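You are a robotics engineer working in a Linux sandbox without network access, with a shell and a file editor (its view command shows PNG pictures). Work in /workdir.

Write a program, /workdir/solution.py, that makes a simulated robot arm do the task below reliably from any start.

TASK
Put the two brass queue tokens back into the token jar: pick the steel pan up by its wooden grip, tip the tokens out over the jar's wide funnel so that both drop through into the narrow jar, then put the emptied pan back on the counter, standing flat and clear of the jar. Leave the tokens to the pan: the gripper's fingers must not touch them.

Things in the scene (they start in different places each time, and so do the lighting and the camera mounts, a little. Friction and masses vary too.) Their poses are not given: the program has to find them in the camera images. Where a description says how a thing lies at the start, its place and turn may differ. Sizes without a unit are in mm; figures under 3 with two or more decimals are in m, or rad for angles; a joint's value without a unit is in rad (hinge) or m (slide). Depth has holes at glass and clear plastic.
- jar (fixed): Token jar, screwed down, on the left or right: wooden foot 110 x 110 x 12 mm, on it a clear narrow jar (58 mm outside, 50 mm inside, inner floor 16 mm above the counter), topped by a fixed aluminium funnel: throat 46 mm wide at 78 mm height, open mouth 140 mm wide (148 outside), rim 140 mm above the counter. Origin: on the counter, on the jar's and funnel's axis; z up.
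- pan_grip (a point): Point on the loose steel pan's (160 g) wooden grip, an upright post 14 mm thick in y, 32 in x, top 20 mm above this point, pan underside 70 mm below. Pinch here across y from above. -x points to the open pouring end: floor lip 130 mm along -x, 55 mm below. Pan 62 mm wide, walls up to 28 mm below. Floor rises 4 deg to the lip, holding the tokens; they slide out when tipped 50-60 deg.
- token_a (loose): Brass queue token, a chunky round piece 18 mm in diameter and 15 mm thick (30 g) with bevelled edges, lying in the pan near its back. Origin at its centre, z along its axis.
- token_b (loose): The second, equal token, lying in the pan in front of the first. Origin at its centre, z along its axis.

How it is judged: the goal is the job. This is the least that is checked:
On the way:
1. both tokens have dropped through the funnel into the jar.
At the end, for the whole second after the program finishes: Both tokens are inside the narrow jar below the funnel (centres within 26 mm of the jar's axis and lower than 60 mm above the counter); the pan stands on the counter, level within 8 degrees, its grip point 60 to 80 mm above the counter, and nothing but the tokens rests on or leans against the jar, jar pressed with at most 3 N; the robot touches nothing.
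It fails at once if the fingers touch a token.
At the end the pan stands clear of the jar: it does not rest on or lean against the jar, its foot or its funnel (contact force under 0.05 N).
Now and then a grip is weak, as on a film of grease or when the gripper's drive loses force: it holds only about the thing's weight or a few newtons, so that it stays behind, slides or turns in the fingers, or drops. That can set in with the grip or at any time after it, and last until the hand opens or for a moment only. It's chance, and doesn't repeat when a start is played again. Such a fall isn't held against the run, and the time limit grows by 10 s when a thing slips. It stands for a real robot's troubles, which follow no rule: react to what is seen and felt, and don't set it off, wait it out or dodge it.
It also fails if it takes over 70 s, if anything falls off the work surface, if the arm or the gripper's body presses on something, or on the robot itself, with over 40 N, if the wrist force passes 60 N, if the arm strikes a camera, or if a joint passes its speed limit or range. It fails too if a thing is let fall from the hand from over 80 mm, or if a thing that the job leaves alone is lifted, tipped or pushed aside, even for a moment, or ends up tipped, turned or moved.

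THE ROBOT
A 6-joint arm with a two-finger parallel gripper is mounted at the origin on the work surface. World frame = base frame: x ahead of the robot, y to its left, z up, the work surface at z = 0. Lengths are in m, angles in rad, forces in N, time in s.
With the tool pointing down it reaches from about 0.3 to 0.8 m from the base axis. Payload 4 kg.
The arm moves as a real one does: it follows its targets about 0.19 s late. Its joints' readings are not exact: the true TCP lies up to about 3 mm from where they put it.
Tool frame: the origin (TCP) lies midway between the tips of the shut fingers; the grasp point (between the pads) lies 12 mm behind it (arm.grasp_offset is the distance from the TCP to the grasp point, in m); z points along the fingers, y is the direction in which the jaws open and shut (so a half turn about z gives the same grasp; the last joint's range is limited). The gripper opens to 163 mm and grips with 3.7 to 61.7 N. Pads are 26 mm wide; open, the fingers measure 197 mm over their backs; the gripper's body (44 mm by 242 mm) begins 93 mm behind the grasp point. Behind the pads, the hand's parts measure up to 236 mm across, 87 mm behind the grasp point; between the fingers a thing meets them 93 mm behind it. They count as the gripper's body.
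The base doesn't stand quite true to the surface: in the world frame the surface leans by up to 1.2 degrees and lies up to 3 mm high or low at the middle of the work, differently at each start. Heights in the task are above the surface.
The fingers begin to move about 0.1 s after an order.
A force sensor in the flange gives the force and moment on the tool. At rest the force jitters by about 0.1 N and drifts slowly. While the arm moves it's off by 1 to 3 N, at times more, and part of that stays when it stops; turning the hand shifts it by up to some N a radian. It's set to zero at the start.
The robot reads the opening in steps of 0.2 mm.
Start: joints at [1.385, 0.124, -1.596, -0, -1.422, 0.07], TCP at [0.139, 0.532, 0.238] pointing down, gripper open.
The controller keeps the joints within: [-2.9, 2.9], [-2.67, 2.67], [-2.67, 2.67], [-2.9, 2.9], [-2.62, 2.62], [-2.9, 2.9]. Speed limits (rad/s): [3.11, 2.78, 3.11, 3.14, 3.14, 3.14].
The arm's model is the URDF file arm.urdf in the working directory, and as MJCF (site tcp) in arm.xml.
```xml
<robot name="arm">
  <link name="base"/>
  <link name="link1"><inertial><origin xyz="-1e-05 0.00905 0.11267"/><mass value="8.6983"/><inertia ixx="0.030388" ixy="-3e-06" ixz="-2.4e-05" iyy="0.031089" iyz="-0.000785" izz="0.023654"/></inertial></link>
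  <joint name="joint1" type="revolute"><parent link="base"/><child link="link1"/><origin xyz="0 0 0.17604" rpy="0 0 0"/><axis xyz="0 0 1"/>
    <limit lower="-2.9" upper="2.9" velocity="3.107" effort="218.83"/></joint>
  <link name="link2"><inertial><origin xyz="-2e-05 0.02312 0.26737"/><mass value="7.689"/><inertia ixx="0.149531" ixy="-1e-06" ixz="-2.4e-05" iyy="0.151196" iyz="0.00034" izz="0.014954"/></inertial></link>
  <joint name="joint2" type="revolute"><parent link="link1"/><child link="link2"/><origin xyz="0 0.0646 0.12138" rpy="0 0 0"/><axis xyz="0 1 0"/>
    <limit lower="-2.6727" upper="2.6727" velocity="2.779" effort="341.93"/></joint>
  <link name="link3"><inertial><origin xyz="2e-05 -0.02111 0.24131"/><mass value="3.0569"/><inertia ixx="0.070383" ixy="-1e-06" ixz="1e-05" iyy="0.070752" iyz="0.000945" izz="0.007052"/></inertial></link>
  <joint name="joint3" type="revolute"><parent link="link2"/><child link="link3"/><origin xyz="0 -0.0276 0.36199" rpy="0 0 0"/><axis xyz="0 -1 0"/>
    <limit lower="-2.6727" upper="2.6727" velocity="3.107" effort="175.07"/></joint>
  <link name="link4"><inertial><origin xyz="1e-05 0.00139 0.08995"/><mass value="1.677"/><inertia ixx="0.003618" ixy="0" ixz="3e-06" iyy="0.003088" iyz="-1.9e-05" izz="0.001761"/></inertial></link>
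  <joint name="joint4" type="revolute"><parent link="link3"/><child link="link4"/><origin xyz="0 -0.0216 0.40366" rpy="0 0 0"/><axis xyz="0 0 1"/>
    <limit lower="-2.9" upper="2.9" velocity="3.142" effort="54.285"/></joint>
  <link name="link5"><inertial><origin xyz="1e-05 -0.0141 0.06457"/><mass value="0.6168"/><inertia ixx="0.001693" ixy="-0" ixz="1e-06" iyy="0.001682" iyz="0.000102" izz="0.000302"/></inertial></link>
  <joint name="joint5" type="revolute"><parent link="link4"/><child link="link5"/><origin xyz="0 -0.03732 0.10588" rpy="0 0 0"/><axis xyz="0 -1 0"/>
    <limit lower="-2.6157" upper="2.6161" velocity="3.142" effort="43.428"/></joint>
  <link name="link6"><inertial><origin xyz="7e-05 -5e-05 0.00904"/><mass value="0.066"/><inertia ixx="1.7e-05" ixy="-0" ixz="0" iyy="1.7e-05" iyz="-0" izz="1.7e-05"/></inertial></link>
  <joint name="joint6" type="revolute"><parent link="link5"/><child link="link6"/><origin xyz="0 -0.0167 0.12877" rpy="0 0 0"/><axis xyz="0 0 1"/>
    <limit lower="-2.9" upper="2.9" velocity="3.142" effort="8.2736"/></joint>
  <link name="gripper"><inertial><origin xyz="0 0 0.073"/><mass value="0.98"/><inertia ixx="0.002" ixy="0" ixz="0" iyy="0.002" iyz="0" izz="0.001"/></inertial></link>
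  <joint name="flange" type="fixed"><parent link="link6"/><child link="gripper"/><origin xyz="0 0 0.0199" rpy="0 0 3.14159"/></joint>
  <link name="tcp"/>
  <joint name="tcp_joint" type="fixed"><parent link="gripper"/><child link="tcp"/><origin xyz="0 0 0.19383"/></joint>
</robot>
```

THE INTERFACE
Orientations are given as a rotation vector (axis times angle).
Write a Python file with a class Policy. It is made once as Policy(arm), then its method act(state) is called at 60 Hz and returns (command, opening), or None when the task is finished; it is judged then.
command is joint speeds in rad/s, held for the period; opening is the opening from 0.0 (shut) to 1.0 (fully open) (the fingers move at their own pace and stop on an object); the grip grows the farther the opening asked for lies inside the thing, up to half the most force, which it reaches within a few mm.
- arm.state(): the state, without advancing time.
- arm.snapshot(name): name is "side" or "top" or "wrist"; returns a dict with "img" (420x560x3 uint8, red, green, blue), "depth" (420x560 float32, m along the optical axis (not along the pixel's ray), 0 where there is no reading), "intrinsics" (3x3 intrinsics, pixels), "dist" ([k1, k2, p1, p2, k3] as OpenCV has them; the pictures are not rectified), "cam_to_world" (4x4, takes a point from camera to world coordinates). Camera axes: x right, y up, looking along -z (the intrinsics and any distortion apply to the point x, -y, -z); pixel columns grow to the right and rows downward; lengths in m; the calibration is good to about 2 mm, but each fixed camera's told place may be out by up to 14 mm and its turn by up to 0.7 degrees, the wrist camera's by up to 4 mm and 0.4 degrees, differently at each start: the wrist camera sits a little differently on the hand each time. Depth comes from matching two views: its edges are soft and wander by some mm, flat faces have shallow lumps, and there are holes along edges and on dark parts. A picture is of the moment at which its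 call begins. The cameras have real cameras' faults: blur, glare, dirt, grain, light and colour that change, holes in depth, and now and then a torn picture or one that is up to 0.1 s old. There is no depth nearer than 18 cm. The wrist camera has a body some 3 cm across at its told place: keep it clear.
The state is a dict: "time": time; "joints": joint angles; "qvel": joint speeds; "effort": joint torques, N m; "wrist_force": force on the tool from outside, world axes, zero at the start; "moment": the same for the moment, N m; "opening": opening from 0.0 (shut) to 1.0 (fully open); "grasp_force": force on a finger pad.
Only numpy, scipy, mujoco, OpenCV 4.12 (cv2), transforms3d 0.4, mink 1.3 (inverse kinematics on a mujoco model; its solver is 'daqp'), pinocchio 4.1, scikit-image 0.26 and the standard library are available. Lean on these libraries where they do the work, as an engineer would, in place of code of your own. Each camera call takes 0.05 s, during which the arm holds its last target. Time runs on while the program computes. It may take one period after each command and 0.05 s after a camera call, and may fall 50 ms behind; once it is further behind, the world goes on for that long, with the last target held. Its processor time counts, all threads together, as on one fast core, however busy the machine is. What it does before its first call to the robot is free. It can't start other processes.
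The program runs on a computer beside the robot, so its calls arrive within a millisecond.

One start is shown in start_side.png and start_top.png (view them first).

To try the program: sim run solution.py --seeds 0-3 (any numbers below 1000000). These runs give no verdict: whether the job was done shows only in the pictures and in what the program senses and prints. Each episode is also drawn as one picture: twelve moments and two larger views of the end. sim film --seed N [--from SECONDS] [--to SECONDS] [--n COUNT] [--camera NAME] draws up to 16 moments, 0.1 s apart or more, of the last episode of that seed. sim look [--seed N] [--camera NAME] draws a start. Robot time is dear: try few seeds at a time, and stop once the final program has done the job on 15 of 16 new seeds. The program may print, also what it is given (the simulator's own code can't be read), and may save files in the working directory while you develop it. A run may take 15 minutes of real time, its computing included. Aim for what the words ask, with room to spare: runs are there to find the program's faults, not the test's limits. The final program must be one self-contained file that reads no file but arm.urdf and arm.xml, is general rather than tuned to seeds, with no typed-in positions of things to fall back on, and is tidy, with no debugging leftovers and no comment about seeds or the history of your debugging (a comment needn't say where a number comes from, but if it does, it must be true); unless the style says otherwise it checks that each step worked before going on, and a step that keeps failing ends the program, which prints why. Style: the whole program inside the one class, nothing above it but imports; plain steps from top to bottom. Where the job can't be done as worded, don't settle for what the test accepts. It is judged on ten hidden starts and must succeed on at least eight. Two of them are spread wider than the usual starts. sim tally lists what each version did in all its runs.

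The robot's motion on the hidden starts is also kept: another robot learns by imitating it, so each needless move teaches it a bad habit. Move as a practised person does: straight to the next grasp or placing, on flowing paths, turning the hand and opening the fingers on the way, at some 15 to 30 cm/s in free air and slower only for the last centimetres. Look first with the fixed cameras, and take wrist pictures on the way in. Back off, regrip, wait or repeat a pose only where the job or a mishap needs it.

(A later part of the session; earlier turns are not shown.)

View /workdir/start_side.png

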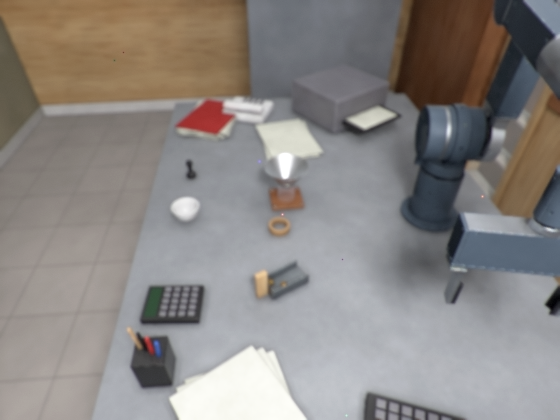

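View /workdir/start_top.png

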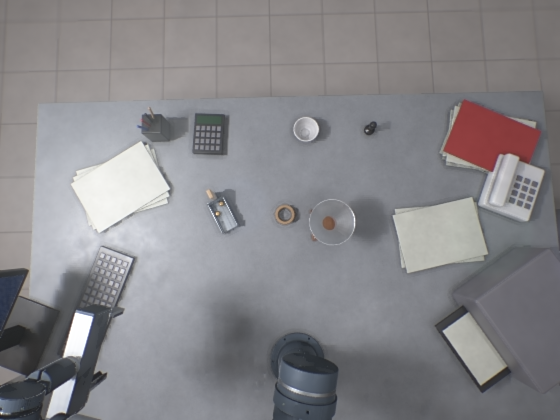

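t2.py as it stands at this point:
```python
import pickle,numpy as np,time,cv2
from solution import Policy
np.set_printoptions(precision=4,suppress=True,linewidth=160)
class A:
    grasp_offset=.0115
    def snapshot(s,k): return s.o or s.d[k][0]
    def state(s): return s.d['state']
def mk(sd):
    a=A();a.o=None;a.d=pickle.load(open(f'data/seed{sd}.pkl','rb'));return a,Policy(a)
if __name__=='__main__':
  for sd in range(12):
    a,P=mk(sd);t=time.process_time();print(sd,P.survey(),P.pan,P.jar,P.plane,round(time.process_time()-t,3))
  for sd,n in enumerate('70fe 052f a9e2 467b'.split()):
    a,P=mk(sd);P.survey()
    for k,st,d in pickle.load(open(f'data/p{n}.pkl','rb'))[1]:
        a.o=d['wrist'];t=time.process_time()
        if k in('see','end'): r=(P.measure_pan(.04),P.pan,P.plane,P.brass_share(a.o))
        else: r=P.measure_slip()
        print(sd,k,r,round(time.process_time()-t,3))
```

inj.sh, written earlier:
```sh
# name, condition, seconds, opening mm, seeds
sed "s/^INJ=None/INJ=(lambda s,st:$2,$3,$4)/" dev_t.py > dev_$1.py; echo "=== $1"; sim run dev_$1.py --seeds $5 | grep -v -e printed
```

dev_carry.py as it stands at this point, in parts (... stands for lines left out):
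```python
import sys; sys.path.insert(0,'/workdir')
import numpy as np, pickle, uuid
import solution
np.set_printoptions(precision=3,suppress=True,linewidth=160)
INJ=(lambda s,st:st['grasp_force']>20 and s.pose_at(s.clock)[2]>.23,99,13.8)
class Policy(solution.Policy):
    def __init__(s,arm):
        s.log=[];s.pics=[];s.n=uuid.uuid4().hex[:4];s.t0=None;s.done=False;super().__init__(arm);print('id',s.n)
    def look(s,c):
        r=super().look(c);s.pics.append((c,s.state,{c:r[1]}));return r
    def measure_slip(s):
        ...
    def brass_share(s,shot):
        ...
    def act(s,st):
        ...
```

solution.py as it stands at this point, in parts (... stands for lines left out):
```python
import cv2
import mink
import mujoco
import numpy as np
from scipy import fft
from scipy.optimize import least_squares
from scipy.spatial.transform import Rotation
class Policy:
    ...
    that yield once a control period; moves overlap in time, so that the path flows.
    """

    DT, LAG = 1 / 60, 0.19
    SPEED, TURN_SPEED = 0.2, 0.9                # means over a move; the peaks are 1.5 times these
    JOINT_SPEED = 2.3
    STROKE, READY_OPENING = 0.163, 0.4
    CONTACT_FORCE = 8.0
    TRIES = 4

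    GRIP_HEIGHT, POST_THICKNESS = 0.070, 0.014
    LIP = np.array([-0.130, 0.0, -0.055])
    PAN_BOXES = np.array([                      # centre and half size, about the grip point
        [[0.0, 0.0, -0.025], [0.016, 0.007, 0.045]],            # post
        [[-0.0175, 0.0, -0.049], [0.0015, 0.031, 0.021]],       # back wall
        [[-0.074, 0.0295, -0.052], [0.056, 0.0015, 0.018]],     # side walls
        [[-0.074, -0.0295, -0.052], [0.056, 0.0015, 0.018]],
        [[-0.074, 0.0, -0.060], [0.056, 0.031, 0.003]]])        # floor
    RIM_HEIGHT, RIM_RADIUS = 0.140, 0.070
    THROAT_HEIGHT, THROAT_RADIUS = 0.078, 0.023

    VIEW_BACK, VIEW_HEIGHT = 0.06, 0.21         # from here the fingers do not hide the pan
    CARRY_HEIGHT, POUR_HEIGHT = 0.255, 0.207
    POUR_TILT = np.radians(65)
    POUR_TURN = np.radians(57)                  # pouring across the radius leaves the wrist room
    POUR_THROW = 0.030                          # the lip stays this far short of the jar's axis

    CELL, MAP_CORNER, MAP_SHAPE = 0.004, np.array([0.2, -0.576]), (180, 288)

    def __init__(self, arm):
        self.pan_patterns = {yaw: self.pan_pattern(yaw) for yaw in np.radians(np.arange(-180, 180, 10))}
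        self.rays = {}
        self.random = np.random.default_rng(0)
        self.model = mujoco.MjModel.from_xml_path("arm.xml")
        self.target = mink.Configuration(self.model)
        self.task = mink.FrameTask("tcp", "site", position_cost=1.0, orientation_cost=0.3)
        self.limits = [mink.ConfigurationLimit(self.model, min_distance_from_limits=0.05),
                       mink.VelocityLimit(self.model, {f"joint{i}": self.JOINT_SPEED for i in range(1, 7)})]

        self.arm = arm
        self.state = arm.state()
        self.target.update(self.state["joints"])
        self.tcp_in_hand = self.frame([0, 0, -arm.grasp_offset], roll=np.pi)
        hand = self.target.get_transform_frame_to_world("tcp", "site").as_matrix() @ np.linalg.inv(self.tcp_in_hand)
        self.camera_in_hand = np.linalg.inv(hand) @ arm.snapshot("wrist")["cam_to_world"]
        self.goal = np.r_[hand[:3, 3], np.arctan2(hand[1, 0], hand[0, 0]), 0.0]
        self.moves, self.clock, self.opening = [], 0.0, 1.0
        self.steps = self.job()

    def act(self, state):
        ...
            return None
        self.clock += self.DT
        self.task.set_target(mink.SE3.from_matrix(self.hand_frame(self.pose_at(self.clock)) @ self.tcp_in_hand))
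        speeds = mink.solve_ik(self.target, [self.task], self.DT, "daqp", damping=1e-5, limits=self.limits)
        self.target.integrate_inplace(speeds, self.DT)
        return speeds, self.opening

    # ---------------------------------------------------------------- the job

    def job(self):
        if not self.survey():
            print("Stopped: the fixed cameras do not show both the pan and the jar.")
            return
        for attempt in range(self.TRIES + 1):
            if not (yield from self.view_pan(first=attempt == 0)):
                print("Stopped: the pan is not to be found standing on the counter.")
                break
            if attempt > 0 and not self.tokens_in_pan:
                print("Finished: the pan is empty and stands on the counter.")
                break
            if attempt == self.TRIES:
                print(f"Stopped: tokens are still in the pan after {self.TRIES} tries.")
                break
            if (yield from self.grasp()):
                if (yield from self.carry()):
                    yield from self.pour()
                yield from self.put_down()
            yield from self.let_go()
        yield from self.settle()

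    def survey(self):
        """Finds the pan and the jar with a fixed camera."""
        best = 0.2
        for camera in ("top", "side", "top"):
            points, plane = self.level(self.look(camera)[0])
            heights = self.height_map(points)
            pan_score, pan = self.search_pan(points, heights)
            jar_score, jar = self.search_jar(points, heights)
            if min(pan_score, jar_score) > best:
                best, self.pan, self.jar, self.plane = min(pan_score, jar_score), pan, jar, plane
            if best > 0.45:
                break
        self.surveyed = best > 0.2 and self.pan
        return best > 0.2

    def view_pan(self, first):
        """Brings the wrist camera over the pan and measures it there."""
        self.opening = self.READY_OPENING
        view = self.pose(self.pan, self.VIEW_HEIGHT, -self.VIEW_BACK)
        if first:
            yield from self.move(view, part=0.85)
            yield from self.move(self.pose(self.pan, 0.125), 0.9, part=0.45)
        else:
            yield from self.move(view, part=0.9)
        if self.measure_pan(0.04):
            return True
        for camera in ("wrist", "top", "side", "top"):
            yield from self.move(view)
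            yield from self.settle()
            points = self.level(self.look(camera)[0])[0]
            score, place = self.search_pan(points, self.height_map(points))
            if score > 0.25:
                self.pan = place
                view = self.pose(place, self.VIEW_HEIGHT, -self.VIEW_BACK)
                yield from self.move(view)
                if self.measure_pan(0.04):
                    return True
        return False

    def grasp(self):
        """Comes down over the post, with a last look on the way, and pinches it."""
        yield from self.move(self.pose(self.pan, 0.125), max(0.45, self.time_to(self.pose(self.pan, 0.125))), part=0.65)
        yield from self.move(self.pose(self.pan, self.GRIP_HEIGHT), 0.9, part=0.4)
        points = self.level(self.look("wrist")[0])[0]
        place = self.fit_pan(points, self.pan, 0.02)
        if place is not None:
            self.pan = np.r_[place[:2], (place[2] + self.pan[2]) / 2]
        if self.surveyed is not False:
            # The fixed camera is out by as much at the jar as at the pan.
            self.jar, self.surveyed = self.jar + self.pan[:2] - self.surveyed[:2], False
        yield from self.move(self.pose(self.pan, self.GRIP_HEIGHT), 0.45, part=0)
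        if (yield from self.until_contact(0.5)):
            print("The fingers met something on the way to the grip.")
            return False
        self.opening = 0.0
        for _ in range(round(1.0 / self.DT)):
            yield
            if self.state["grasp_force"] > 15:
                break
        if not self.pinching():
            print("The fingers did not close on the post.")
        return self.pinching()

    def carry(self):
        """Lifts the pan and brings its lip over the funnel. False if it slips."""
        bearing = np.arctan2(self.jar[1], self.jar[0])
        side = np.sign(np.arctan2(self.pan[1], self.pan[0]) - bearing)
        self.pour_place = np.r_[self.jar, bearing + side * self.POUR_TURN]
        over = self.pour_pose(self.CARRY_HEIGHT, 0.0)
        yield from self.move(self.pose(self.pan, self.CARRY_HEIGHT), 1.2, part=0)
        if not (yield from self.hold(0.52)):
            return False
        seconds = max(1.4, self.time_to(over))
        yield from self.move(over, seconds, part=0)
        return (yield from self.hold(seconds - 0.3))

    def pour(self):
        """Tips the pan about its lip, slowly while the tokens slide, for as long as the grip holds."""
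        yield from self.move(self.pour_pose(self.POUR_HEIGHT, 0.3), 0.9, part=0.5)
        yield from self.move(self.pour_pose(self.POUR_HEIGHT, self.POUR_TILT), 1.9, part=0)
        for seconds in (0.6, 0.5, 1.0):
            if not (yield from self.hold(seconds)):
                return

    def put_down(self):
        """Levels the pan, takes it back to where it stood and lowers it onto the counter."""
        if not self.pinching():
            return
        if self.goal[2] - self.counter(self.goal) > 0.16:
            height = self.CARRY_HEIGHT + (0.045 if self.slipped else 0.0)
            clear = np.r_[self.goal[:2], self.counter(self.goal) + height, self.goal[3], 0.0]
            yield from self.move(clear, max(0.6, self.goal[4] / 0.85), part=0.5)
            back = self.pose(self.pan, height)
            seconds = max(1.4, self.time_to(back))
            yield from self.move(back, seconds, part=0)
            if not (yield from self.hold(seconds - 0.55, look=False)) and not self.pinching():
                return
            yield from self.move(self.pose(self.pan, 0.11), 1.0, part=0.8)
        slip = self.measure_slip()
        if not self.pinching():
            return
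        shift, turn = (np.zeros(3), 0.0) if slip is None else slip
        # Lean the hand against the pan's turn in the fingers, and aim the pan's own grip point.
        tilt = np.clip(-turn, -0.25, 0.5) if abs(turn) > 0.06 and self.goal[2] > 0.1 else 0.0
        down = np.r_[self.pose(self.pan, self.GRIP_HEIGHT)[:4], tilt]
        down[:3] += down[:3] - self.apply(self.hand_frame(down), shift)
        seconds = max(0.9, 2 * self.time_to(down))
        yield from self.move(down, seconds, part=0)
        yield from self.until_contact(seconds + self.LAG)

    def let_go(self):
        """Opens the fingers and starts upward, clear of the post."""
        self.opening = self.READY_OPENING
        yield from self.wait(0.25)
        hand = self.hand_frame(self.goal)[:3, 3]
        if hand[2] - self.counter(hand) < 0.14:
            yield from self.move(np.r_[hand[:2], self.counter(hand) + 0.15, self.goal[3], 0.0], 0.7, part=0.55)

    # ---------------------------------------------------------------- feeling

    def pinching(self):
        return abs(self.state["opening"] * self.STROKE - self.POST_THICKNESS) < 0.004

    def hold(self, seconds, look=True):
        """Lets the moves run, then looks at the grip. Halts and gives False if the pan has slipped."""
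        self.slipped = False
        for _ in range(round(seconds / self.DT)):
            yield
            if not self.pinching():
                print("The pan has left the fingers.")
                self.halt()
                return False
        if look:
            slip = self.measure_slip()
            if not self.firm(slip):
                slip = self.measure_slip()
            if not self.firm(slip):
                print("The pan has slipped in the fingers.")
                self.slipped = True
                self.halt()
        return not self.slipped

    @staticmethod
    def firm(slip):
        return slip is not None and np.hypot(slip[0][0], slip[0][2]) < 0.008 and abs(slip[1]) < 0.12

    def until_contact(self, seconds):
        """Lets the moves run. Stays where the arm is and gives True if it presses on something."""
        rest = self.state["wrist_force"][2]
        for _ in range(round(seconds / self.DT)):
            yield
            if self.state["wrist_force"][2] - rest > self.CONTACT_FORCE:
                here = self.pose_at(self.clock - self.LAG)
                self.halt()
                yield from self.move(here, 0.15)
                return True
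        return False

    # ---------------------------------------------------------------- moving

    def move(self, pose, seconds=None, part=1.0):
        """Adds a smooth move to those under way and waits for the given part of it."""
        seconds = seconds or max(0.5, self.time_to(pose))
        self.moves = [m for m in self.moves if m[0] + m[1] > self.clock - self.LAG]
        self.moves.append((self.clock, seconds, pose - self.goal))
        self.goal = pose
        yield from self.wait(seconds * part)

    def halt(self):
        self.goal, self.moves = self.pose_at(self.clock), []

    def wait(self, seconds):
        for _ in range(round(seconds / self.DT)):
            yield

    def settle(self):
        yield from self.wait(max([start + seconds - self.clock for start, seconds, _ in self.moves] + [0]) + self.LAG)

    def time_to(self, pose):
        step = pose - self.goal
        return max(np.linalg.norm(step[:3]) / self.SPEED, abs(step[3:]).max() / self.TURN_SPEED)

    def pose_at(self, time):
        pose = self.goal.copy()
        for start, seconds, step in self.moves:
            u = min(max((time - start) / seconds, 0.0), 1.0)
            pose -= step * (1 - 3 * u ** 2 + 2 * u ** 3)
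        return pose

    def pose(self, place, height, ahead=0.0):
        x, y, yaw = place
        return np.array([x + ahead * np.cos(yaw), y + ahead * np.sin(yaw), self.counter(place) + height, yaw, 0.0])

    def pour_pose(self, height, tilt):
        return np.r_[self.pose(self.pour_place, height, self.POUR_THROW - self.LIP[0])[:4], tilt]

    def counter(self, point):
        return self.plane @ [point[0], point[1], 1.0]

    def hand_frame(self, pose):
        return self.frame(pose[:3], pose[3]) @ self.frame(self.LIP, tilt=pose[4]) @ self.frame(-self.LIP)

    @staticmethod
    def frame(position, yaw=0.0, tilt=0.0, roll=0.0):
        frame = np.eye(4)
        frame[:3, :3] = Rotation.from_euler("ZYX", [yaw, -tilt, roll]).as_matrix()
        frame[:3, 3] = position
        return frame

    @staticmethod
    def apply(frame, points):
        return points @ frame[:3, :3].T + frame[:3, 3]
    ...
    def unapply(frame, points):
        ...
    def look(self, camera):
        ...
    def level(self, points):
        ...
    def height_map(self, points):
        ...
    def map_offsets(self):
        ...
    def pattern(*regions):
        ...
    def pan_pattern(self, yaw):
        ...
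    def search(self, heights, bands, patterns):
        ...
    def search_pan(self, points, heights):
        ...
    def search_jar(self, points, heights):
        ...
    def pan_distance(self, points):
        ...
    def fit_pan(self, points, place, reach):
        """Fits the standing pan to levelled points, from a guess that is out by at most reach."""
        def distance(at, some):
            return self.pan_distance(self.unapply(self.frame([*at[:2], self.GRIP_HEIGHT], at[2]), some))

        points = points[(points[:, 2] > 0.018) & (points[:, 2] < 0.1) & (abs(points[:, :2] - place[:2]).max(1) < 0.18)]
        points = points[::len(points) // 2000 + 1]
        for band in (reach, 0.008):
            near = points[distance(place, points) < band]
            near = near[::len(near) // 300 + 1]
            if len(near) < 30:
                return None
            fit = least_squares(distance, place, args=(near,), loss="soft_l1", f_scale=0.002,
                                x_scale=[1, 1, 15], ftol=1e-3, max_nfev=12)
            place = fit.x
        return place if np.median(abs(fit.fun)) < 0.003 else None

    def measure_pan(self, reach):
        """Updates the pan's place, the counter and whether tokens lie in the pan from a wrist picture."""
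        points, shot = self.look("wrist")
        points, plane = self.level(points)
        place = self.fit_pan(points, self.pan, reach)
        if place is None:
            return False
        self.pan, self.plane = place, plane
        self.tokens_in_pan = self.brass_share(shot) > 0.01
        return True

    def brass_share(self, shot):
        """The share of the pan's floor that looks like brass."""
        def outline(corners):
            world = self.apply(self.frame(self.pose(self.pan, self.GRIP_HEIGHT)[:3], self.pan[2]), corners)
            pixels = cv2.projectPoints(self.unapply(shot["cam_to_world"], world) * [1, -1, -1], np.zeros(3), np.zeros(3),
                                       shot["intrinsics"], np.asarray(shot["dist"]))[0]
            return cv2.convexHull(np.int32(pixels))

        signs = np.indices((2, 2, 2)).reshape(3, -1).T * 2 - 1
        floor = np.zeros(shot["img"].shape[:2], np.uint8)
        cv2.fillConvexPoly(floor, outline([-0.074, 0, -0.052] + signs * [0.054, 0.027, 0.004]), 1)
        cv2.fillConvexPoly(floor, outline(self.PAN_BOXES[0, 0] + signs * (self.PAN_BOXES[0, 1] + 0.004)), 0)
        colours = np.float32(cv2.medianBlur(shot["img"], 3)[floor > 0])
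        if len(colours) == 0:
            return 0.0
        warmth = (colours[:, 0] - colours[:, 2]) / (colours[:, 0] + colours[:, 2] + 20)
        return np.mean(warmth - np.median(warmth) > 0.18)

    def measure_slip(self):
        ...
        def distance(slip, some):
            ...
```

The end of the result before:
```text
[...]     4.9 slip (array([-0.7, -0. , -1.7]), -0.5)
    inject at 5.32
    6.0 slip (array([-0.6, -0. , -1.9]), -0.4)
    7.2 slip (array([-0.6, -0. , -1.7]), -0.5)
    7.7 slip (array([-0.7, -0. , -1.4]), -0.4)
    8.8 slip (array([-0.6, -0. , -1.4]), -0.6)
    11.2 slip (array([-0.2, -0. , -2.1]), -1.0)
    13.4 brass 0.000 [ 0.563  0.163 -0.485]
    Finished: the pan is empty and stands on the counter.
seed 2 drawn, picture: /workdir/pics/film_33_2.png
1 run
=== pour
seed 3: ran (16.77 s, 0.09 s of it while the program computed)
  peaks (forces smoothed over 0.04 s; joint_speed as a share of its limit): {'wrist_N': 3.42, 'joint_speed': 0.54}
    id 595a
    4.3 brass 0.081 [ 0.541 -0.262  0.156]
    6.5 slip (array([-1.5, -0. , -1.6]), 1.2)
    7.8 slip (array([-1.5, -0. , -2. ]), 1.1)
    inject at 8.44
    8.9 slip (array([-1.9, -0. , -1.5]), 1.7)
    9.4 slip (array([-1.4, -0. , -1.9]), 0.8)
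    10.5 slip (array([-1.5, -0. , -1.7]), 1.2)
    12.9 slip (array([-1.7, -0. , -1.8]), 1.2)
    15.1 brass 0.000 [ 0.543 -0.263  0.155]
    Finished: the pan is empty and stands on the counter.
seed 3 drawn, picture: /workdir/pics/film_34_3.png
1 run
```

```bash
cd /workdir; python -c "
import pickle
for n in ('5faa','595a'):
    log,_=pickle.load(open(f'data/p{n}.pkl','rb'));print([(round(l[0]['grasp_force'],1),round(l[0]['opening']*163,2)) for l in log[300::30]])"
sh inj.sh pour "s.pose_at(s.clock)[4]>.25" 99 14.02 3
```

```text
[(0.0, 46.95), (6.3, 13.92), (6.3, 13.92), (6.3, 13.92), (6.3, 13.92), (6.3, 13.92), (6.3, 13.92), (6.3, 13.92), (6.3, 13.92), (6.3, 13.92), (6.3, 13.92), (6.3, 13.92), (6.3, 13.92), (6.3, 13.92), (6.3, 13.92), (6.3, 13.92), (6.3, 13.92), (0.0, 65.06), (0.0, 65.22)]
[(0.0, 65.22), (0.0, 55.83), (30.8, 13.92), (30.8, 13.92), (30.8, 13.92), (30.8, 13.92), (30.8, 13.92), (6.4, 13.92), (6.3, 13.92), (6.3, 13.92), (6.3, 13.92), (6.3, 13.92), (6.3, 13.92), (6.3, 13.92), (6.3, 13.92), (6.3, 13.92), (6.3, 13.92), (6.3, 13.92), (0.0, 65.06), (0.0, 65.22)]
=== pour
seed 3: ran (17.72 s, 0.07 s of it while the program computed)
  peaks (forces smoothed over 0.04 s; joint_speed as a share of its limit): {'wrist_N': 3.42, 'joint_speed': 0.44}
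    id 8ed5
    4.2 brass 0.081 [ 0.541 -0.262  0.163]
    6.5 slip (array([-1.4, -0. , -1.7]), 1.1)
    7.7 slip (array([-1.5, -0. , -1.4]), 1.3)
    inject at 8.35
    8.8 slip (array([-11.8,  -0. , -23.8]), -6.3)
    8.8 slip (array([ 6.2, -0. , 13.9]), 19.8)
    The pan has slipped in the fingers.
    10.9 slip None
    Stopped: the pan is not to be found standing on the counter.
seed 3 drawn, picture: /workdir/pics/film_35_3.png
1 run
```

View /workdir/pics/film_35_3.png

```bash
cd /workdir; python -c "
import pickle
for n in ('8ed5',):
    log,_=pickle.load(open(f'data/p{n}.pkl','rb'));print([(round(l[0]['time'],2),round(l[0]['grasp_force'],1),round(l[0]['opening']*163,2)) for l in log[465:560:3]])"; sim film --seed 3 --from 8.3 --to 10.5 --n 16 --camera side
```

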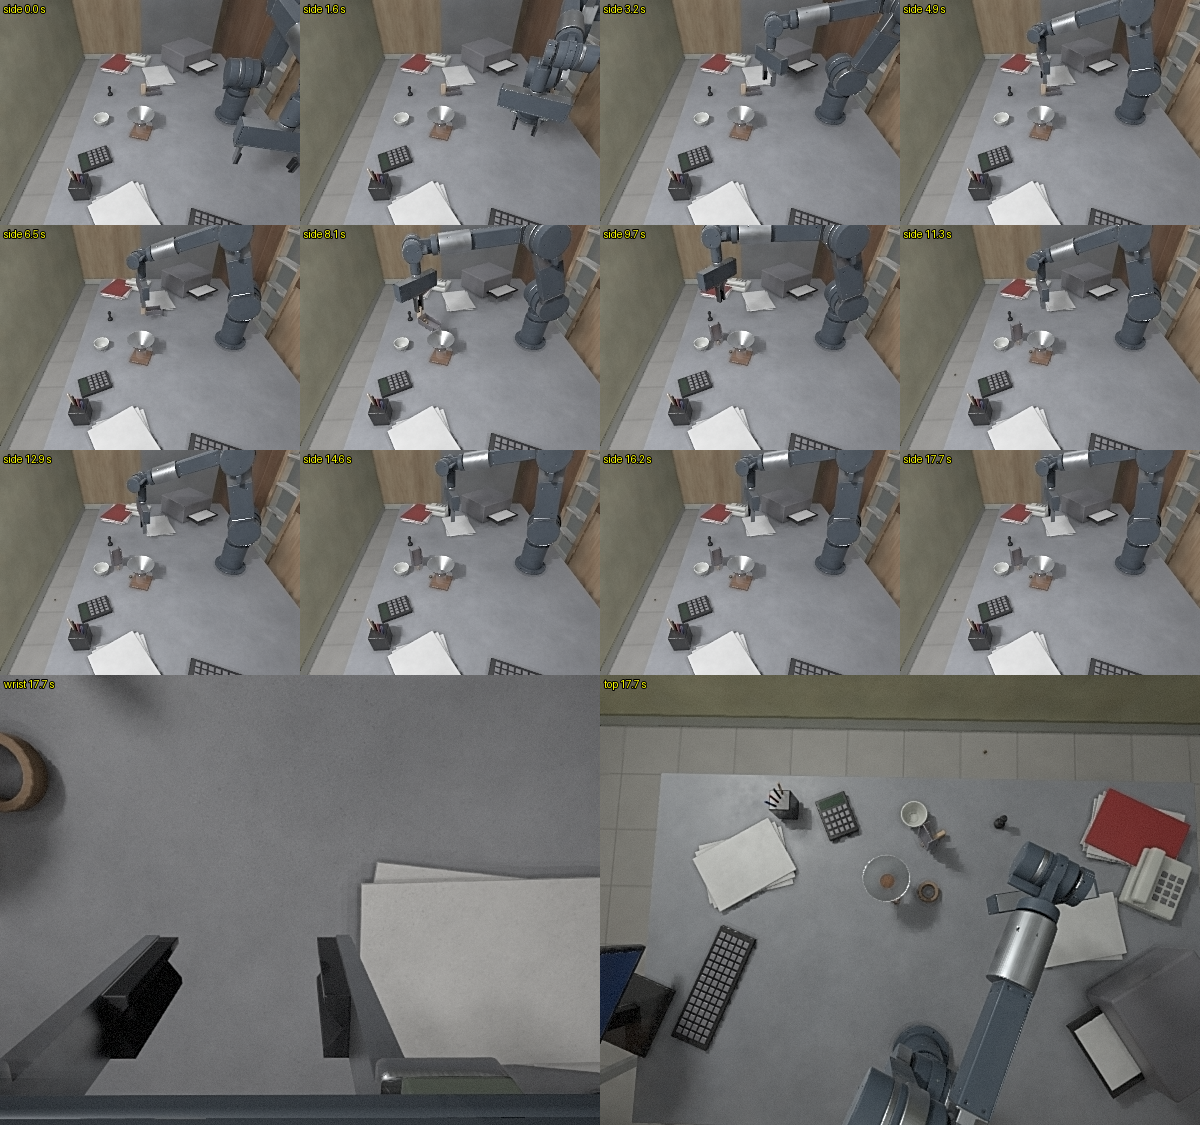

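```text
[(8.05, 30.8, 13.92), (8.1, 30.8, 13.92), (8.15, 30.8, 13.92), (8.2, 30.8, 13.92), (8.25, 30.8, 13.92), (8.3, 30.8, 13.92), (8.35, 30.8, 13.92), (8.4, 30.8, 13.92), (8.45, 30.8, 13.92), (8.5, 30.8, 13.92), (8.55, 2.0, 13.92), (8.6, 0.0, 14.08), (8.65, 0.9, 14.08), (8.7, 0.8, 14.08), (8.75, 1.0, 14.08), (8.9, 0.0, 14.08), (8.95, 0.0, 14.08), (9.0, 0.0, 14.08), (9.05, 0.0, 14.08), (9.1, 0.0, 14.08), (9.15, 0.0, 14.08), (9.2, 0.0, 14.08), (9.25, 0.0, 14.08), (9.3, 0.0, 14.08), (9.35, 0.0, 14.08), (9.4, 0.0, 14.08), (9.45, 0.0, 14.08), (9.5, 0.0, 14.08), (9.55, 0.0, 14.08), (9.6, 0.0, 14.08), (9.65, 0.0, 14.08), (9.7, 0.0, 14.08)]
picture: /workdir/pics/part_2_3.png
```

```bash
cd /workdir; python - <<'E'
s=open('solution.py').read()
a=s.index("    # ---------------------------------------------------------------- the job");b=s.index("    # ---------------------------------------------------------------- moving")
s=s[:a]+'''    # ---------------------------------------------------------------- the job

    def job(self):
        if not self.survey():
            print("Stopped: the fixed cameras do not show both the pan and the jar.")
            return
        for attempt in range(self.TRIES + 1):
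            first = attempt == 0
            if not (yield from self.view_pan(first)):
                print("Stopped: the pan is not to be found standing within reach.")
                break
            loaded = first or self.tokens_in_pan
            if not loaded and np.linalg.norm(self.pan[:2] - self.home[:2]) < 0.04:
                self.check_jar()
                break
            if attempt == self.TRIES:
                print(f"Stopped: after {self.TRIES} tries the pan is still not both empty and back in its place.")
                break
            if (yield from self.reach_grip(first)) and (yield from self.pinch()):
                if (yield from self.lift()):
                    if loaded and (yield from self.carry()):
                        yield from self.pour()
                    yield from self.bring_back()
                yield from self.put_down()
            yield from self.let_go()
        yield from self.settle()

    def survey(self):
        """Finds the pan and the jar with a fixed camera."""
        best = 0.0
        for camera in ("top", "side", "top"):
            points, shot = self.look(camera)
            points, plane = self.level(points)
            heights = self.height_map(points)
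            pan_score, pan = self.search_pan(points, heights)
            jar_score, jar = self.search_jar(points, heights)
            if min(pan_score, jar_score) > best:
                best, self.pan, self.home, self.jar, self.plane = min(pan_score, jar_score), pan, pan, jar, plane
            if camera == "top":
                self.top_shot = shot
            if best > 0.45:
                break
        return best > 0.2

    def view_pan(self, first):
        """Brings the wrist camera over the pan and measures it; searches for it if it is not there."""
        self.opening = self.READY_OPENING
        yield from self.move(self.view_pose(), part=0.85)
        if first:
            yield from self.move(self.pose(self.pan, self.HOVER_HEIGHT), 0.9, part=0.45)
        if self.measure_pan():
            return True
        for camera in ("wrist", "top", "side"):
            if not np.allclose(self.goal, self.view_pose()):
                yield from self.move(self.view_pose())
            yield from self.settle()
            points = self.level(self.look(camera)[0])[0]
            score, place = self.search_pan(points, self.height_map(points))
            if score > 0.25 and abs(place[2] - self.bearing(place)) < 2.7:
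                self.pan = place
                yield from self.move(self.view_pose())
            if self.measure_pan():
                return True
        return False

    def reach_grip(self, first):
        """Comes down over the post, with a last look on the way."""
        hover = self.pose(self.pan, self.HOVER_HEIGHT)
        yield from self.move(hover, max(0.45, 1.5 * self.time_to(hover)), part=0.65 if first else 0.85)
        yield from self.move(self.pose(self.pan, self.GRIP_HEIGHT), 0.9, part=0.4)
        place = self.fit_pan(self.level(self.look("wrist")[0])[0], self.pan, 0.02)
        if place is not None:
            self.pan = np.r_[place[:2], (place[2] + self.pan[2]) / 2]
        if first:
            # The fixed camera is out by about as much at the jar as at the pan.
            error = self.pan[:2] - self.home[:2]
            if np.linalg.norm(error) < 0.05:
                self.jar = self.jar + error
            self.home = self.pan
        yield from self.move(self.pose(self.pan, self.GRIP_HEIGHT), 0.45, part=0)
        if (yield from self.until_contact(0.5)):
            print("The fingers met something on the way to the grip.")
            return False
        return True

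    def pinch(self):
        """Closes the fingers on the post, and once more if the squeeze is weak."""
        for _ in range(2):
            self.opening = 0.0
            for _ in range(round(0.7 / self.DT)):
                yield
                if self.state["grasp_force"] > self.FIRM_SQUEEZE and self.pinching():
                    return True
            if not self.pinching():
                print("The fingers did not close on the post.")
                return False
            print("The squeeze is weak.")
            self.opening = self.READY_OPENING
            yield from self.wait(0.35)
        return False

    def lift(self):
        yield from self.move(self.pose(self.pan, self.CARRY_HEIGHT), 1.2, part=0)
        return (yield from self.grip_holds(0.52))

    def carry(self):
        """Brings the lip over the funnel, turning the pan across the radius to leave the wrist room."""
        radius, behind = np.linalg.norm(self.jar), self.POUR_THROW - self.LIP[0]
        cosine = (self.EASY_REACH ** 2 - radius ** 2 - behind ** 2) / (2 * radius * behind)
        turn = np.arccos(np.clip(cosine, -0.1, 0.55))
        side = 1 if self.bearing(self.pan) > self.bearing(self.jar) else -1
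        self.pour_place = np.r_[self.jar, self.bearing(self.jar) + side * turn]
        over = self.pour_pose(self.CARRY_HEIGHT, 0.0)
        seconds = max(1.4, self.time_to(over))
        yield from self.move(over, seconds, part=0)
        return (yield from self.grip_holds(seconds - 0.3))

    def pour(self):
        """Tips the pan about its lip for as long as the grip holds."""
        yield from self.move(self.pour_pose(self.POUR_HEIGHT, 0.3), 0.9, part=0.5)
        yield from self.move(self.pour_pose(self.POUR_HEIGHT, self.POUR_TILT), 1.9, part=0)
        for seconds in (0.55, 0.5, 0.95):
            if not (yield from self.grip_holds(seconds)):
                return

    def bring_back(self):
        """Levels the pan and takes it to just above where it stood; higher if it may hang askew."""
        self.pan = self.home
        if not self.pinching():
            return
        height = self.CARRY_HEIGHT + (0.04 if self.slipped else 0.0)
        clear = np.r_[self.goal[:2], self.counter(self.goal) + height, self.goal[3], 0.0]
        yield from self.move(clear, max(0.6, self.goal[4] / 0.85), part=0.85 if self.slipped else 0.5)
        back = self.pose(self.home, height)
        seconds = max(1.4, self.time_to(back))
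        yield from self.move(back, seconds, part=0)
        if (yield from self.keeps_pan(seconds - (0.3 if self.slipped else 0.55))):
            yield from self.move(self.pose(self.home, 0.15 if self.slipped else 0.11), 1.0, part=0.75)

    def put_down(self):
        """Lowers the pan onto the counter, allowing for how it now sits in the fingers."""
        if not self.pinching():
            return
        shift, turn = self.measure_slip() or (np.zeros(3), 0.0)
        tilt = np.clip(-turn, -0.25, 0.5) if abs(turn) > 0.06 else 0.0
        down = np.r_[self.pose(self.pan, self.GRIP_HEIGHT - 0.001)[:4], tilt]
        down[:3] += down[:3] - self.apply(self.hand_frame(down), shift)
        seconds = max(0.9, 2.5 * self.time_to(down))
        yield from self.move(down, seconds, part=0)
        yield from self.until_contact(seconds + 0.1, holding=True)

    def let_go(self):
        """Opens the fingers and starts upward, clear of the post."""
        self.opening = self.READY_OPENING
        yield from self.wait(0.25)
        hand = self.hand_frame(self.goal)[:3, 3]
        if hand[2] - self.counter(hand) < 0.14:
            yield from self.move(np.r_[hand[:2], self.counter(hand) + 0.15, self.goal[3], 0.0], 0.7, part=0.55)

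    def check_jar(self):
        """Looks down the funnel: its throat must be clear, and the jar's floor no longer bare."""
        points, shot = self.look("top")
        points = self.level(points)[0]
        score, axis = self.search_jar(points, self.height_map(points))
        if score < 0.4:
            print("Finished: the pan is empty and back in its place; the jar is hidden and was not checked.")
            return
        throat = points[np.linalg.norm(points[:, :2] - axis, axis=1) < 0.015, 2]
        around = np.linspace(0, 2 * np.pi, 16)
        ring = np.c_[axis + 0.02 * np.c_[np.cos(around), np.sin(around)], np.full(16, self.counter(axis) + self.THROAT_HEIGHT)]
        inside = self.covered(shot, ring)
        before, after = (cv2.blur(np.float32(s["img"]).mean(2), (3, 3))[inside] for s in (self.top_shot, shot))
        if np.sum(throat > self.THROAT_HEIGHT - 0.01) > 15:
            print("Stopped: the pan is empty, but something is stuck in the funnel's throat.")
        elif np.std(np.log((after + 5) / (before + 5))) < 0.06:
            print("Stopped: the pan is empty, but no token shows in the jar.")
        else:
            print("Finished: the tokens went into the jar, and the pan is back in its place.")

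    # ---------------------------------------------------------------- feeling

    def pinching(self):
        return abs(self.state["opening"] * self.STROKE - self.POST_THICKNESS) < 0.004

    def keeps_pan(self, seconds):
        """Lets the moves run. Halts and gives False if the pan leaves the fingers."""
        for _ in range(round(seconds / self.DT)):
            yield
            if not self.pinching():
                print("The pan has left the fingers.")
                self.halt()
                return False
        return True

    def grip_holds(self, seconds):
        """Lets the moves run, then looks at the grip. Halts and gives False if it fades or slips."""
        weak_for, self.slipped = 0.0, True
        for _ in range(round(seconds / self.DT)):
            if not (yield from self.keeps_pan(self.DT)):
                return False
            weak_for = weak_for + self.DT if self.state["grasp_force"] < self.FIRM_SQUEEZE else 0.0
            if weak_for > 0.2:
                print("The squeeze has faded.")
                self.halt()
                return False
        for _ in range(2):      # one bad picture is not a slip
            slip = self.measure_slip()
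            if slip and np.linalg.norm(slip[0]) < 0.01 and abs(slip[1]) < 0.12:
                self.slipped = False
                return True
        print("The pan has slipped in the fingers.")
        self.halt()
        return False

    def until_contact(self, seconds, holding=False):
        """Lets the moves run. Stays where the arm is and gives True if it presses on something or loses its hold."""
        rest = self.state["wrist_force"][2]
        for _ in range(round(seconds / self.DT)):
            yield
            if self.state["wrist_force"][2] - rest > self.CONTACT_FORCE or (holding and not self.pinching()):
                here = self.pose_at(self.clock - self.LAG)
                self.halt()
                yield from self.move(here, 0.15)
                return True
        return False

'''+s[b:]
def rep(a,b):
    global s
    assert a in s,a
    s=s.replace(a,b)
rep("    CONTACT_FORCE = 8.0\n","    CONTACT_FORCE, FIRM_SQUEEZE = 8.0, 10.0\n    EASY_REACH = 0.76\n")
rep("    POUR_TURN = np.radians(57)                  # pouring across the radius leaves the wrist room\n","")
rep("    CARRY_HEIGHT, POUR_HEIGHT = 0.255, 0.207","    HOVER_HEIGHT, CARRY_HEIGHT, POUR_HEIGHT = 0.125, 0.255, 0.207")
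rep("        self.steps = self.job()\n","""        self.pan = self.home = self.jar = self.plane = self.pour_place = self.top_shot = None
        self.tokens_in_pan, self.slipped = True, False
        self.steps = self.job()
""")
rep("    def pour_pose(","""    def view_pose(self):
        return self.pose(self.pan, self.VIEW_HEIGHT, -self.VIEW_BACK)

    def pour_pose(""")
rep("    def hand_frame(","""    @staticmethod
    def bearing(point):
        return np.arctan2(point[1], point[0])

    def hand_frame(""")
rep("        return place if np.median(abs(fit.fun)) < 0.003 else None\n","""        post_top = (near[:, 2] > 0.07) & (abs(fit.fun) < 0.004)
        return place if np.median(abs(fit.fun)) < 0.003 and post_top.sum() >= 3 else None
""")
rep("def measure_pan(self, reach)","def measure_pan(self)");rep("self.fit_pan(points, self.pan, reach)","self.fit_pan(points, self.pan, 0.04)")
a=s.index("    def brass_share");b=s.index("        if len(colours) == 0")
s=s[:a]+'''    def covered(self, shot, points):
        """The mask of the pixels within the outline of some world points."""
        pixels = cv2.projectPoints(self.unapply(shot["cam_to_world"], points) * [1, -1, -1], np.zeros(3), np.zeros(3),
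                                   shot["intrinsics"], np.asarray(shot["dist"]))[0]
        mask = np.zeros(shot["depth"].shape, np.uint8)
        return cv2.fillConvexPoly(mask, cv2.convexHull(np.int32(np.rint(pixels))), 1) > 0

    def brass_share(self, shot):
        """The share of the pan's floor, where the post does not hide it, that looks like brass."""
        pan = self.hand_frame(self.pose(self.pan, self.GRIP_HEIGHT))
        corners = np.indices((2, 2, 2)).reshape(3, -1).T * 2 - 1
        floor = self.covered(shot, self.apply(pan, [-0.074, 0, -0.052] + corners * [0.054, 0.027, 0.004]))
        post = self.covered(shot, self.apply(pan, self.PAN_BOXES[0, 0] + corners * (self.PAN_BOXES[0, 1] + 0.004)))
        colours = np.float32(cv2.medianBlur(shot["img"], 3)[floor & ~post])
'''+s[b:]
open('solution.py','w').write(s)
E
cat > t3.py <<'E'
from t2 import *
import sys,solution
std=np.std
class NP:
    def __getattr__(s,k): return getattr(np,k)
    def std(s,x): r=std(x);print(' std %.3f'%r,end=' ');return r
    def sum(s,x): r=np.sum(x);print(' n',r,len(x),end='');return r
solution.np=NP()
for n in sys.argv[1:]:
    log,pics=pickle.load(open(f'data/p{n}.pkl','rb'));a,P=mk(0);a.o=pics[0][2]['top'];P.survey();a.o=pics[-1][2]['top'];print(n,end='');P.check_jar()
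for sd in range(12):
    a,P=mk(sd);P.survey();a.o=a.d['top'][1];print('null',sd,end='');P.check_jar()
E
python t3.py d121 99e1 0400 efa8 bd2a 5f30 5faa 7d11 595a 8ed5
```

```text
d121 n 0 22 std 0.097 Finished: the tokens went into the jar, and the pan is back in its place.
99e1 n 0 44 std 0.114 Finished: the tokens went into the jar, and the pan is back in its place.
0400 n 0 35 std 0.118 Finished: the tokens went into the jar, and the pan is back in its place.
efa8 n 0 43 std 0.159 Finished: the tokens went into the jar, and the pan is back in its place.
bd2a n 0 45 std 0.250 Finished: the tokens went into the jar, and the pan is back in its place.
5f30 n 0 58 std 0.185 Finished: the tokens went into the jar, and the pan is back in its place.
5faa n 0 40 std 0.060 Finished: the tokens went into the jar, and the pan is back in its place.
7d11 n 0 45 std 0.124 Finished: the tokens went into the jar, and the pan is back in its place.
595a n 0 50 std 0.163 Finished: the tokens went into the jar, and the pan is back in its place.
8ed5 n 0 46 std 0.007 Stopped: the pan is empty, but no token shows in the jar.
null 0 n 0 50 std 0.001 Stopped: the pan is empty, but no token shows in the jar.
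null 1 n 0 42 std 0.002 Stopped: the pan is empty, but no token shows in the jar.
null 2 n 0 40 std 0.022 Stopped: the pan is empty, but no token shows in the jar.
null 3 n 0 47 std 0.004 Stopped: the pan is empty, but no token shows in the jar.
null 4 n 0 25 std 0.004 Stopped: the pan is empty, but no token shows in the jar.
null 5 n 0 45 std 0.001 Stopped: the pan is empty, but no token shows in the jar.
null 6 n 0 35 std 0.017 Stopped: the pan is empty, but no token shows in the jar.
null 7 n 0 40 std 0.001 Stopped: the pan is empty, but no token shows in the jar.
null 8 n 0 49 std 0.004 Stopped: the pan is empty, but no token shows in the jar.
null 9 n 0 49 std 0.018 Stopped: the pan is empty, but no token shows in the jar.
null 10 n 0 41 std 0.005 Stopped: the pan is empty, but no token shows in the jar.
null 11 n 0 54 std 0.040 Stopped: the pan is empty, but no token shows in the jar.
```

```bash
cd /workdir; sed -i 's/(before + 5))) < 0.06/(before + 5))) < 0.05/; s/Finished: the tokens went into the jar, and the pan is back in its place./Finished: the pan is empty and back in its place, and brass shows in the jar./' solution.py
sh inj.sh behind "st['grasp_force']>20" 0.7 14.3 10 > o1 &
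sh inj.sh moment "st['grasp_force']>20 and s.pose_at(s.clock)[2]>.23" 0.2 14.1 11 > o2 &
sh inj.sh pour "s.pose_at(s.clock)[4]>.25" 99 13.96 3 > o3 &
sh inj.sh back "not s.slipped and s.pan is s.home and st['time']>9 and s.pose_at(s.clock)[2]<.2" 0.45 15 2 > o4; wait; cat o1 o2 o3 o4
```

```text
=== behind
seed 10: stopped at 5.53 s: the force at the wrist passed 60 N (5.53 s, 0.11 s of it while the program computed)
  peaks (forces smoothed over 0.04 s; joint_speed as a share of its limit): {'wrist_N': 63.9, 'joint_speed': 0.21}
    id fa1d
    2.9 brass 0.077 [ 0.524  0.086 -0.616]
    inject at 4.54
    The squeeze has faded.
    4.9 slip None
seed 10 drawn, picture: /workdir/pics/film_37_10.png
1 run
=== moment
seed 11: ran (19.35 s, 0.15 s of it while the program computed)
  peaks (forces smoothed over 0.04 s; joint_speed as a share of its limit): {'wrist_N': 3.49, 'joint_speed': 0.58}
    id 826d
    2.7 brass 0.078 [ 0.494  0.12  -0.516]
    4.9 slip (array([-0.5, -0. , -2.4]), 4.0)
    inject at 5.37
    The pan has left the fingers.
    6.7 brass 0.011 [ 0.519  0.083 -0.557]
    9.4 slip (array([ 2.5, -0. , -1.2]), 0.8)
    10.6 slip (array([ 2.1, -0. , -0.6]), 1.2)
    11.6 slip (array([ 2.2, -0. , -0.8]), 0.9)
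    12.2 slip (array([ 2.3, -0. , -0.8]), 0.9)
    13.2 slip (array([ 2.5, -0. , -1. ]), 0.7)
    15.5 slip (array([ 2.8, -0. , -1.2]), 0.3)
    17.6 brass 0.000 [ 0.495  0.118 -0.515]
    Stopped: the pan is empty, but no token shows in the jar.
seed 11 drawn, picture: /workdir/pics/film_39_11.png
1 run
=== pour
seed 3: ran (16.21 s, 0.29 s of it while the program computed)
  peaks (forces smoothed over 0.04 s; joint_speed as a share of its limit): {'wrist_N': 3.39, 'joint_speed': 0.44}
    id 625d
    4.3 brass 0.080 [ 0.541 -0.262  0.156]
    6.5 slip (array([-1.5, -0. , -1.6]), 1.3)
    7.8 slip (array([-1.2, -0. , -1.8]), 1.0)
    inject at 8.45
    The squeeze has faded.
    11.3 slip None
    Stopped: the pan is not to be found standing within reach.
seed 3 drawn, picture: /workdir/pics/film_38_3.png
1 run
=== back
seed 2: ran (15.22 s, 0.23 s of it while the program computed)
  peaks (forces smoothed over 0.04 s; joint_speed as a share of its limit): {'wrist_N': 3.96, 'joint_speed': 0.55}
    id 4ec1
    2.8 brass 0.067 [ 0.563  0.164 -0.472]
    5.0 slip (array([-0.8, -0. , -1.5]), -0.2)
    6.1 slip (array([-0.3, -0. , -1.8]), -0.8)
    7.2 slip (array([-0.7, -0. , -1.4]), -0.3)
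    7.7 slip (array([-0.8, -0. , -1.5]), -0.5)
    8.7 slip (array([-0.7, -0. , -1.4]), -0.6)
    inject at 10.73
    11.1 slip None
    Stopped: the pan is not to be found standing within reach.
seed 2 drawn, picture: /workdir/pics/film_36_2.png
1 run
```

```bash
cd /workdir; python -c "
import cv2,numpy as np
cv2.imwrite('m2.png',np.vstack([cv2.imread(f'pics/film_{i}.png')[675:] for i in ('37_10','39_11','38_3','36_2')]))"
python - <<'E'
import pickle,numpy as np,mujoco
m=mujoco.MjModel.from_xml_path('arm.xml');D=mujoco.MjData(m)
def fk(q): D.qpos[:]=q;mujoco.mj_kinematics(m,D);return D.site_xpos[0].copy()
log,_=pickle.load(open('data/p625d.pkl','rb'));print([(round(l[0]['time'],2),round(l[0]['grasp_force'],1),round(l[0]['opening']*163,2)) for l in log[475:560:4]])
log,_=pickle.load(open('data/p826d.pkl','rb'))
for st,q,p in log[240:345:2]: print('%.2f cmd %.1f act %.1f F %.1f g %.1f o %.1f'%(st['time'],fk(q)[2]*1e3,fk(st['joints'])[2]*1e3,st['wrist_force'][2],st['grasp_force'],st['opening']*163))
E
```

View /workdir/m2.png

```text
[(8.32, 30.8, 13.92), (8.38, 30.8, 13.92), (8.45, 30.8, 13.92), (8.52, 30.8, 13.92), (8.58, 30.8, 13.92), (8.65, 2.4, 13.92), (8.72, 7.4, 13.92), (8.78, 0.8, 13.92), (8.85, 1.1, 13.92), (8.92, 0.0, 13.92), (8.98, 0.0, 13.92), (9.05, 0.0, 13.92), (9.12, 0.0, 13.92), (9.18, 0.0, 13.92), (9.25, 0.0, 13.92), (9.32, 0.0, 13.92), (9.38, 0.0, 13.92), (9.45, 0.0, 13.92), (9.52, 0.0, 13.92), (9.58, 0.0, 13.92), (9.65, 0.0, 13.92), (9.72, 0.0, 13.92)]
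4.35 cmd 54.0 act 55.4 F 0.6 g 0.0 o 17.9
4.38 cmd 54.1 act 55.4 F 4.7 g 30.8 o 13.9
4.42 cmd 54.9 act 55.4 F 3.4 g 30.8 o 13.9
4.45 cmd 56.6 act 55.4 F 3.5 g 30.8 o 13.9
4.48 cmd 58.9 act 55.4 F 3.5 g 30.8 o 13.9
4.52 cmd 61.9 act 55.5 F 3.5 g 30.8 o 13.9
4.55 cmd 65.6 act 55.5 F 3.5 g 30.8 o 13.9
4.58 cmd 69.9 act 55.5 F -0.1 g 30.8 o 13.9
4.62 cmd 74.7 act 55.9 F -2.4 g 30.8 o 13.9
4.65 cmd 80.1 act 56.8 F -2.7 g 30.8 o 13.9
4.68 cmd 85.9 act 58.5 F -3.5 g 30.8 o 13.9
4.72 cmd 92.0 act 61.1 F -3.5 g 30.8 o 13.9
4.75 cmd 98.6 act 64.8 F -4.1 g 30.9 o 13.9
4.78 cmd 105.4 act 69.6 F -3.7 g 30.9 o 13.9
4.82 cmd 112.5 act 75.3 F -3.5 g 30.9 o 13.9
4.85 cmd 119.9 act 81.6 F -2.5 g 30.8 o 13.9
4.88 cmd 127.4 act 88.2 F -2.4 g 30.9 o 13.9
4.97 cmd 135.0 act 105.1 F -1.7 g 30.8 o 13.9
5.00 cmd 142.7 act 111.4 F -1.7 g 30.8 o 13.9
5.03 cmd 150.4 act 117.2 F -1.7 g 30.9 o 13.9
5.07 cmd 158.1 act 122.5 F -1.9 g 30.9 o 13.9
5.10 cmd 165.7 act 127.9 F -2.2 g 30.8 o 13.9
5.13 cmd 173.3 act 133.5 F -2.2 g 30.9 o 13.9
5.17 cmd 180.6 act 139.5 F -2.6 g 30.8 o 13.9
5.20 cmd 187.8 act 146.1 F -3.3 g 30.8 o 13.9
5.23 cmd 194.7 act 153.0 F -2.9 g 30.8 o 13.9
5.27 cmd 201.3 act 160.3 F -1.9 g 30.9 o 13.9
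5.30 cmd 207.5 act 167.7 F -2.2 g 30.8 o 13.9
5.33 cmd 213.3 act 175.1 F -3.0 g 30.8 o 13.9
5.37 cmd 218.7 act 182.4 F -1.9 g 30.8 o 13.9
5.40 cmd 223.6 act 189.5 F -1.4 g 30.8 o 13.9
5.43 cmd 228.0 act 196.3 F -1.5 g 30.8 o 13.9
5.47 cmd 231.7 act 202.7 F -3.4 g 30.8 o 13.9
5.50 cmd 234.8 act 208.7 F -2.0 g 30.8 o 13.9
5.53 cmd 237.3 act 214.3 F -0.4 g 30.8 o 13.9
5.57 cmd 239.0 act 219.5 F -0.4 g 0.0 o 13.9
5.60 cmd 239.9 act 224.6 F 0.3 g 0.0 o 14.1
5.63 cmd 240.1 act 229.3 F -0.6 g 0.0 o 14.1
5.67 cmd 240.1 act 233.4 F -1.1 g 0.0 o 14.1
5.70 cmd 240.2 act 236.7 F 0.1 g 0.0 o 13.4
5.73 cmd 240.2 act 239.2 F 0.8 g 0.0 o 9.9
5.77 cmd 240.2 act 241.0 F 0.2 g 0.0 o 5.2
5.80 cmd 240.2 act 242.0 F -0.1 g 0.0 o 2.5
5.83 cmd 240.2 act 242.7 F 0.1 g 0.0 o 1.3
5.87 cmd 240.2 act 242.9 F 0.9 g 0.0 o 3.5
5.90 cmd 240.2 act 242.9 F 0.7 g 0.0 o 7.9
5.93 cmd 240.2 act 242.8 F 0.8 g 0.0 o 13.4
5.97 cmd 240.2 act 242.7 F -0.1 g 0.0 o 19.4
6.00 cmd 240.0 act 242.7 F 0.1 g 0.0 o 25.8
6.03 cmd 239.4 act 242.7 F -0.2 g 0.0 o 32.2
6.07 cmd 238.3 act 242.7 F 0.7 g 0.0 o 38.7
6.10 cmd 236.9 act 242.7 F 0.1 g 0.0 o 45.3
6.13 cmd 235.1 act 242.7 F 0.6 g 0.0 o 51.8
```

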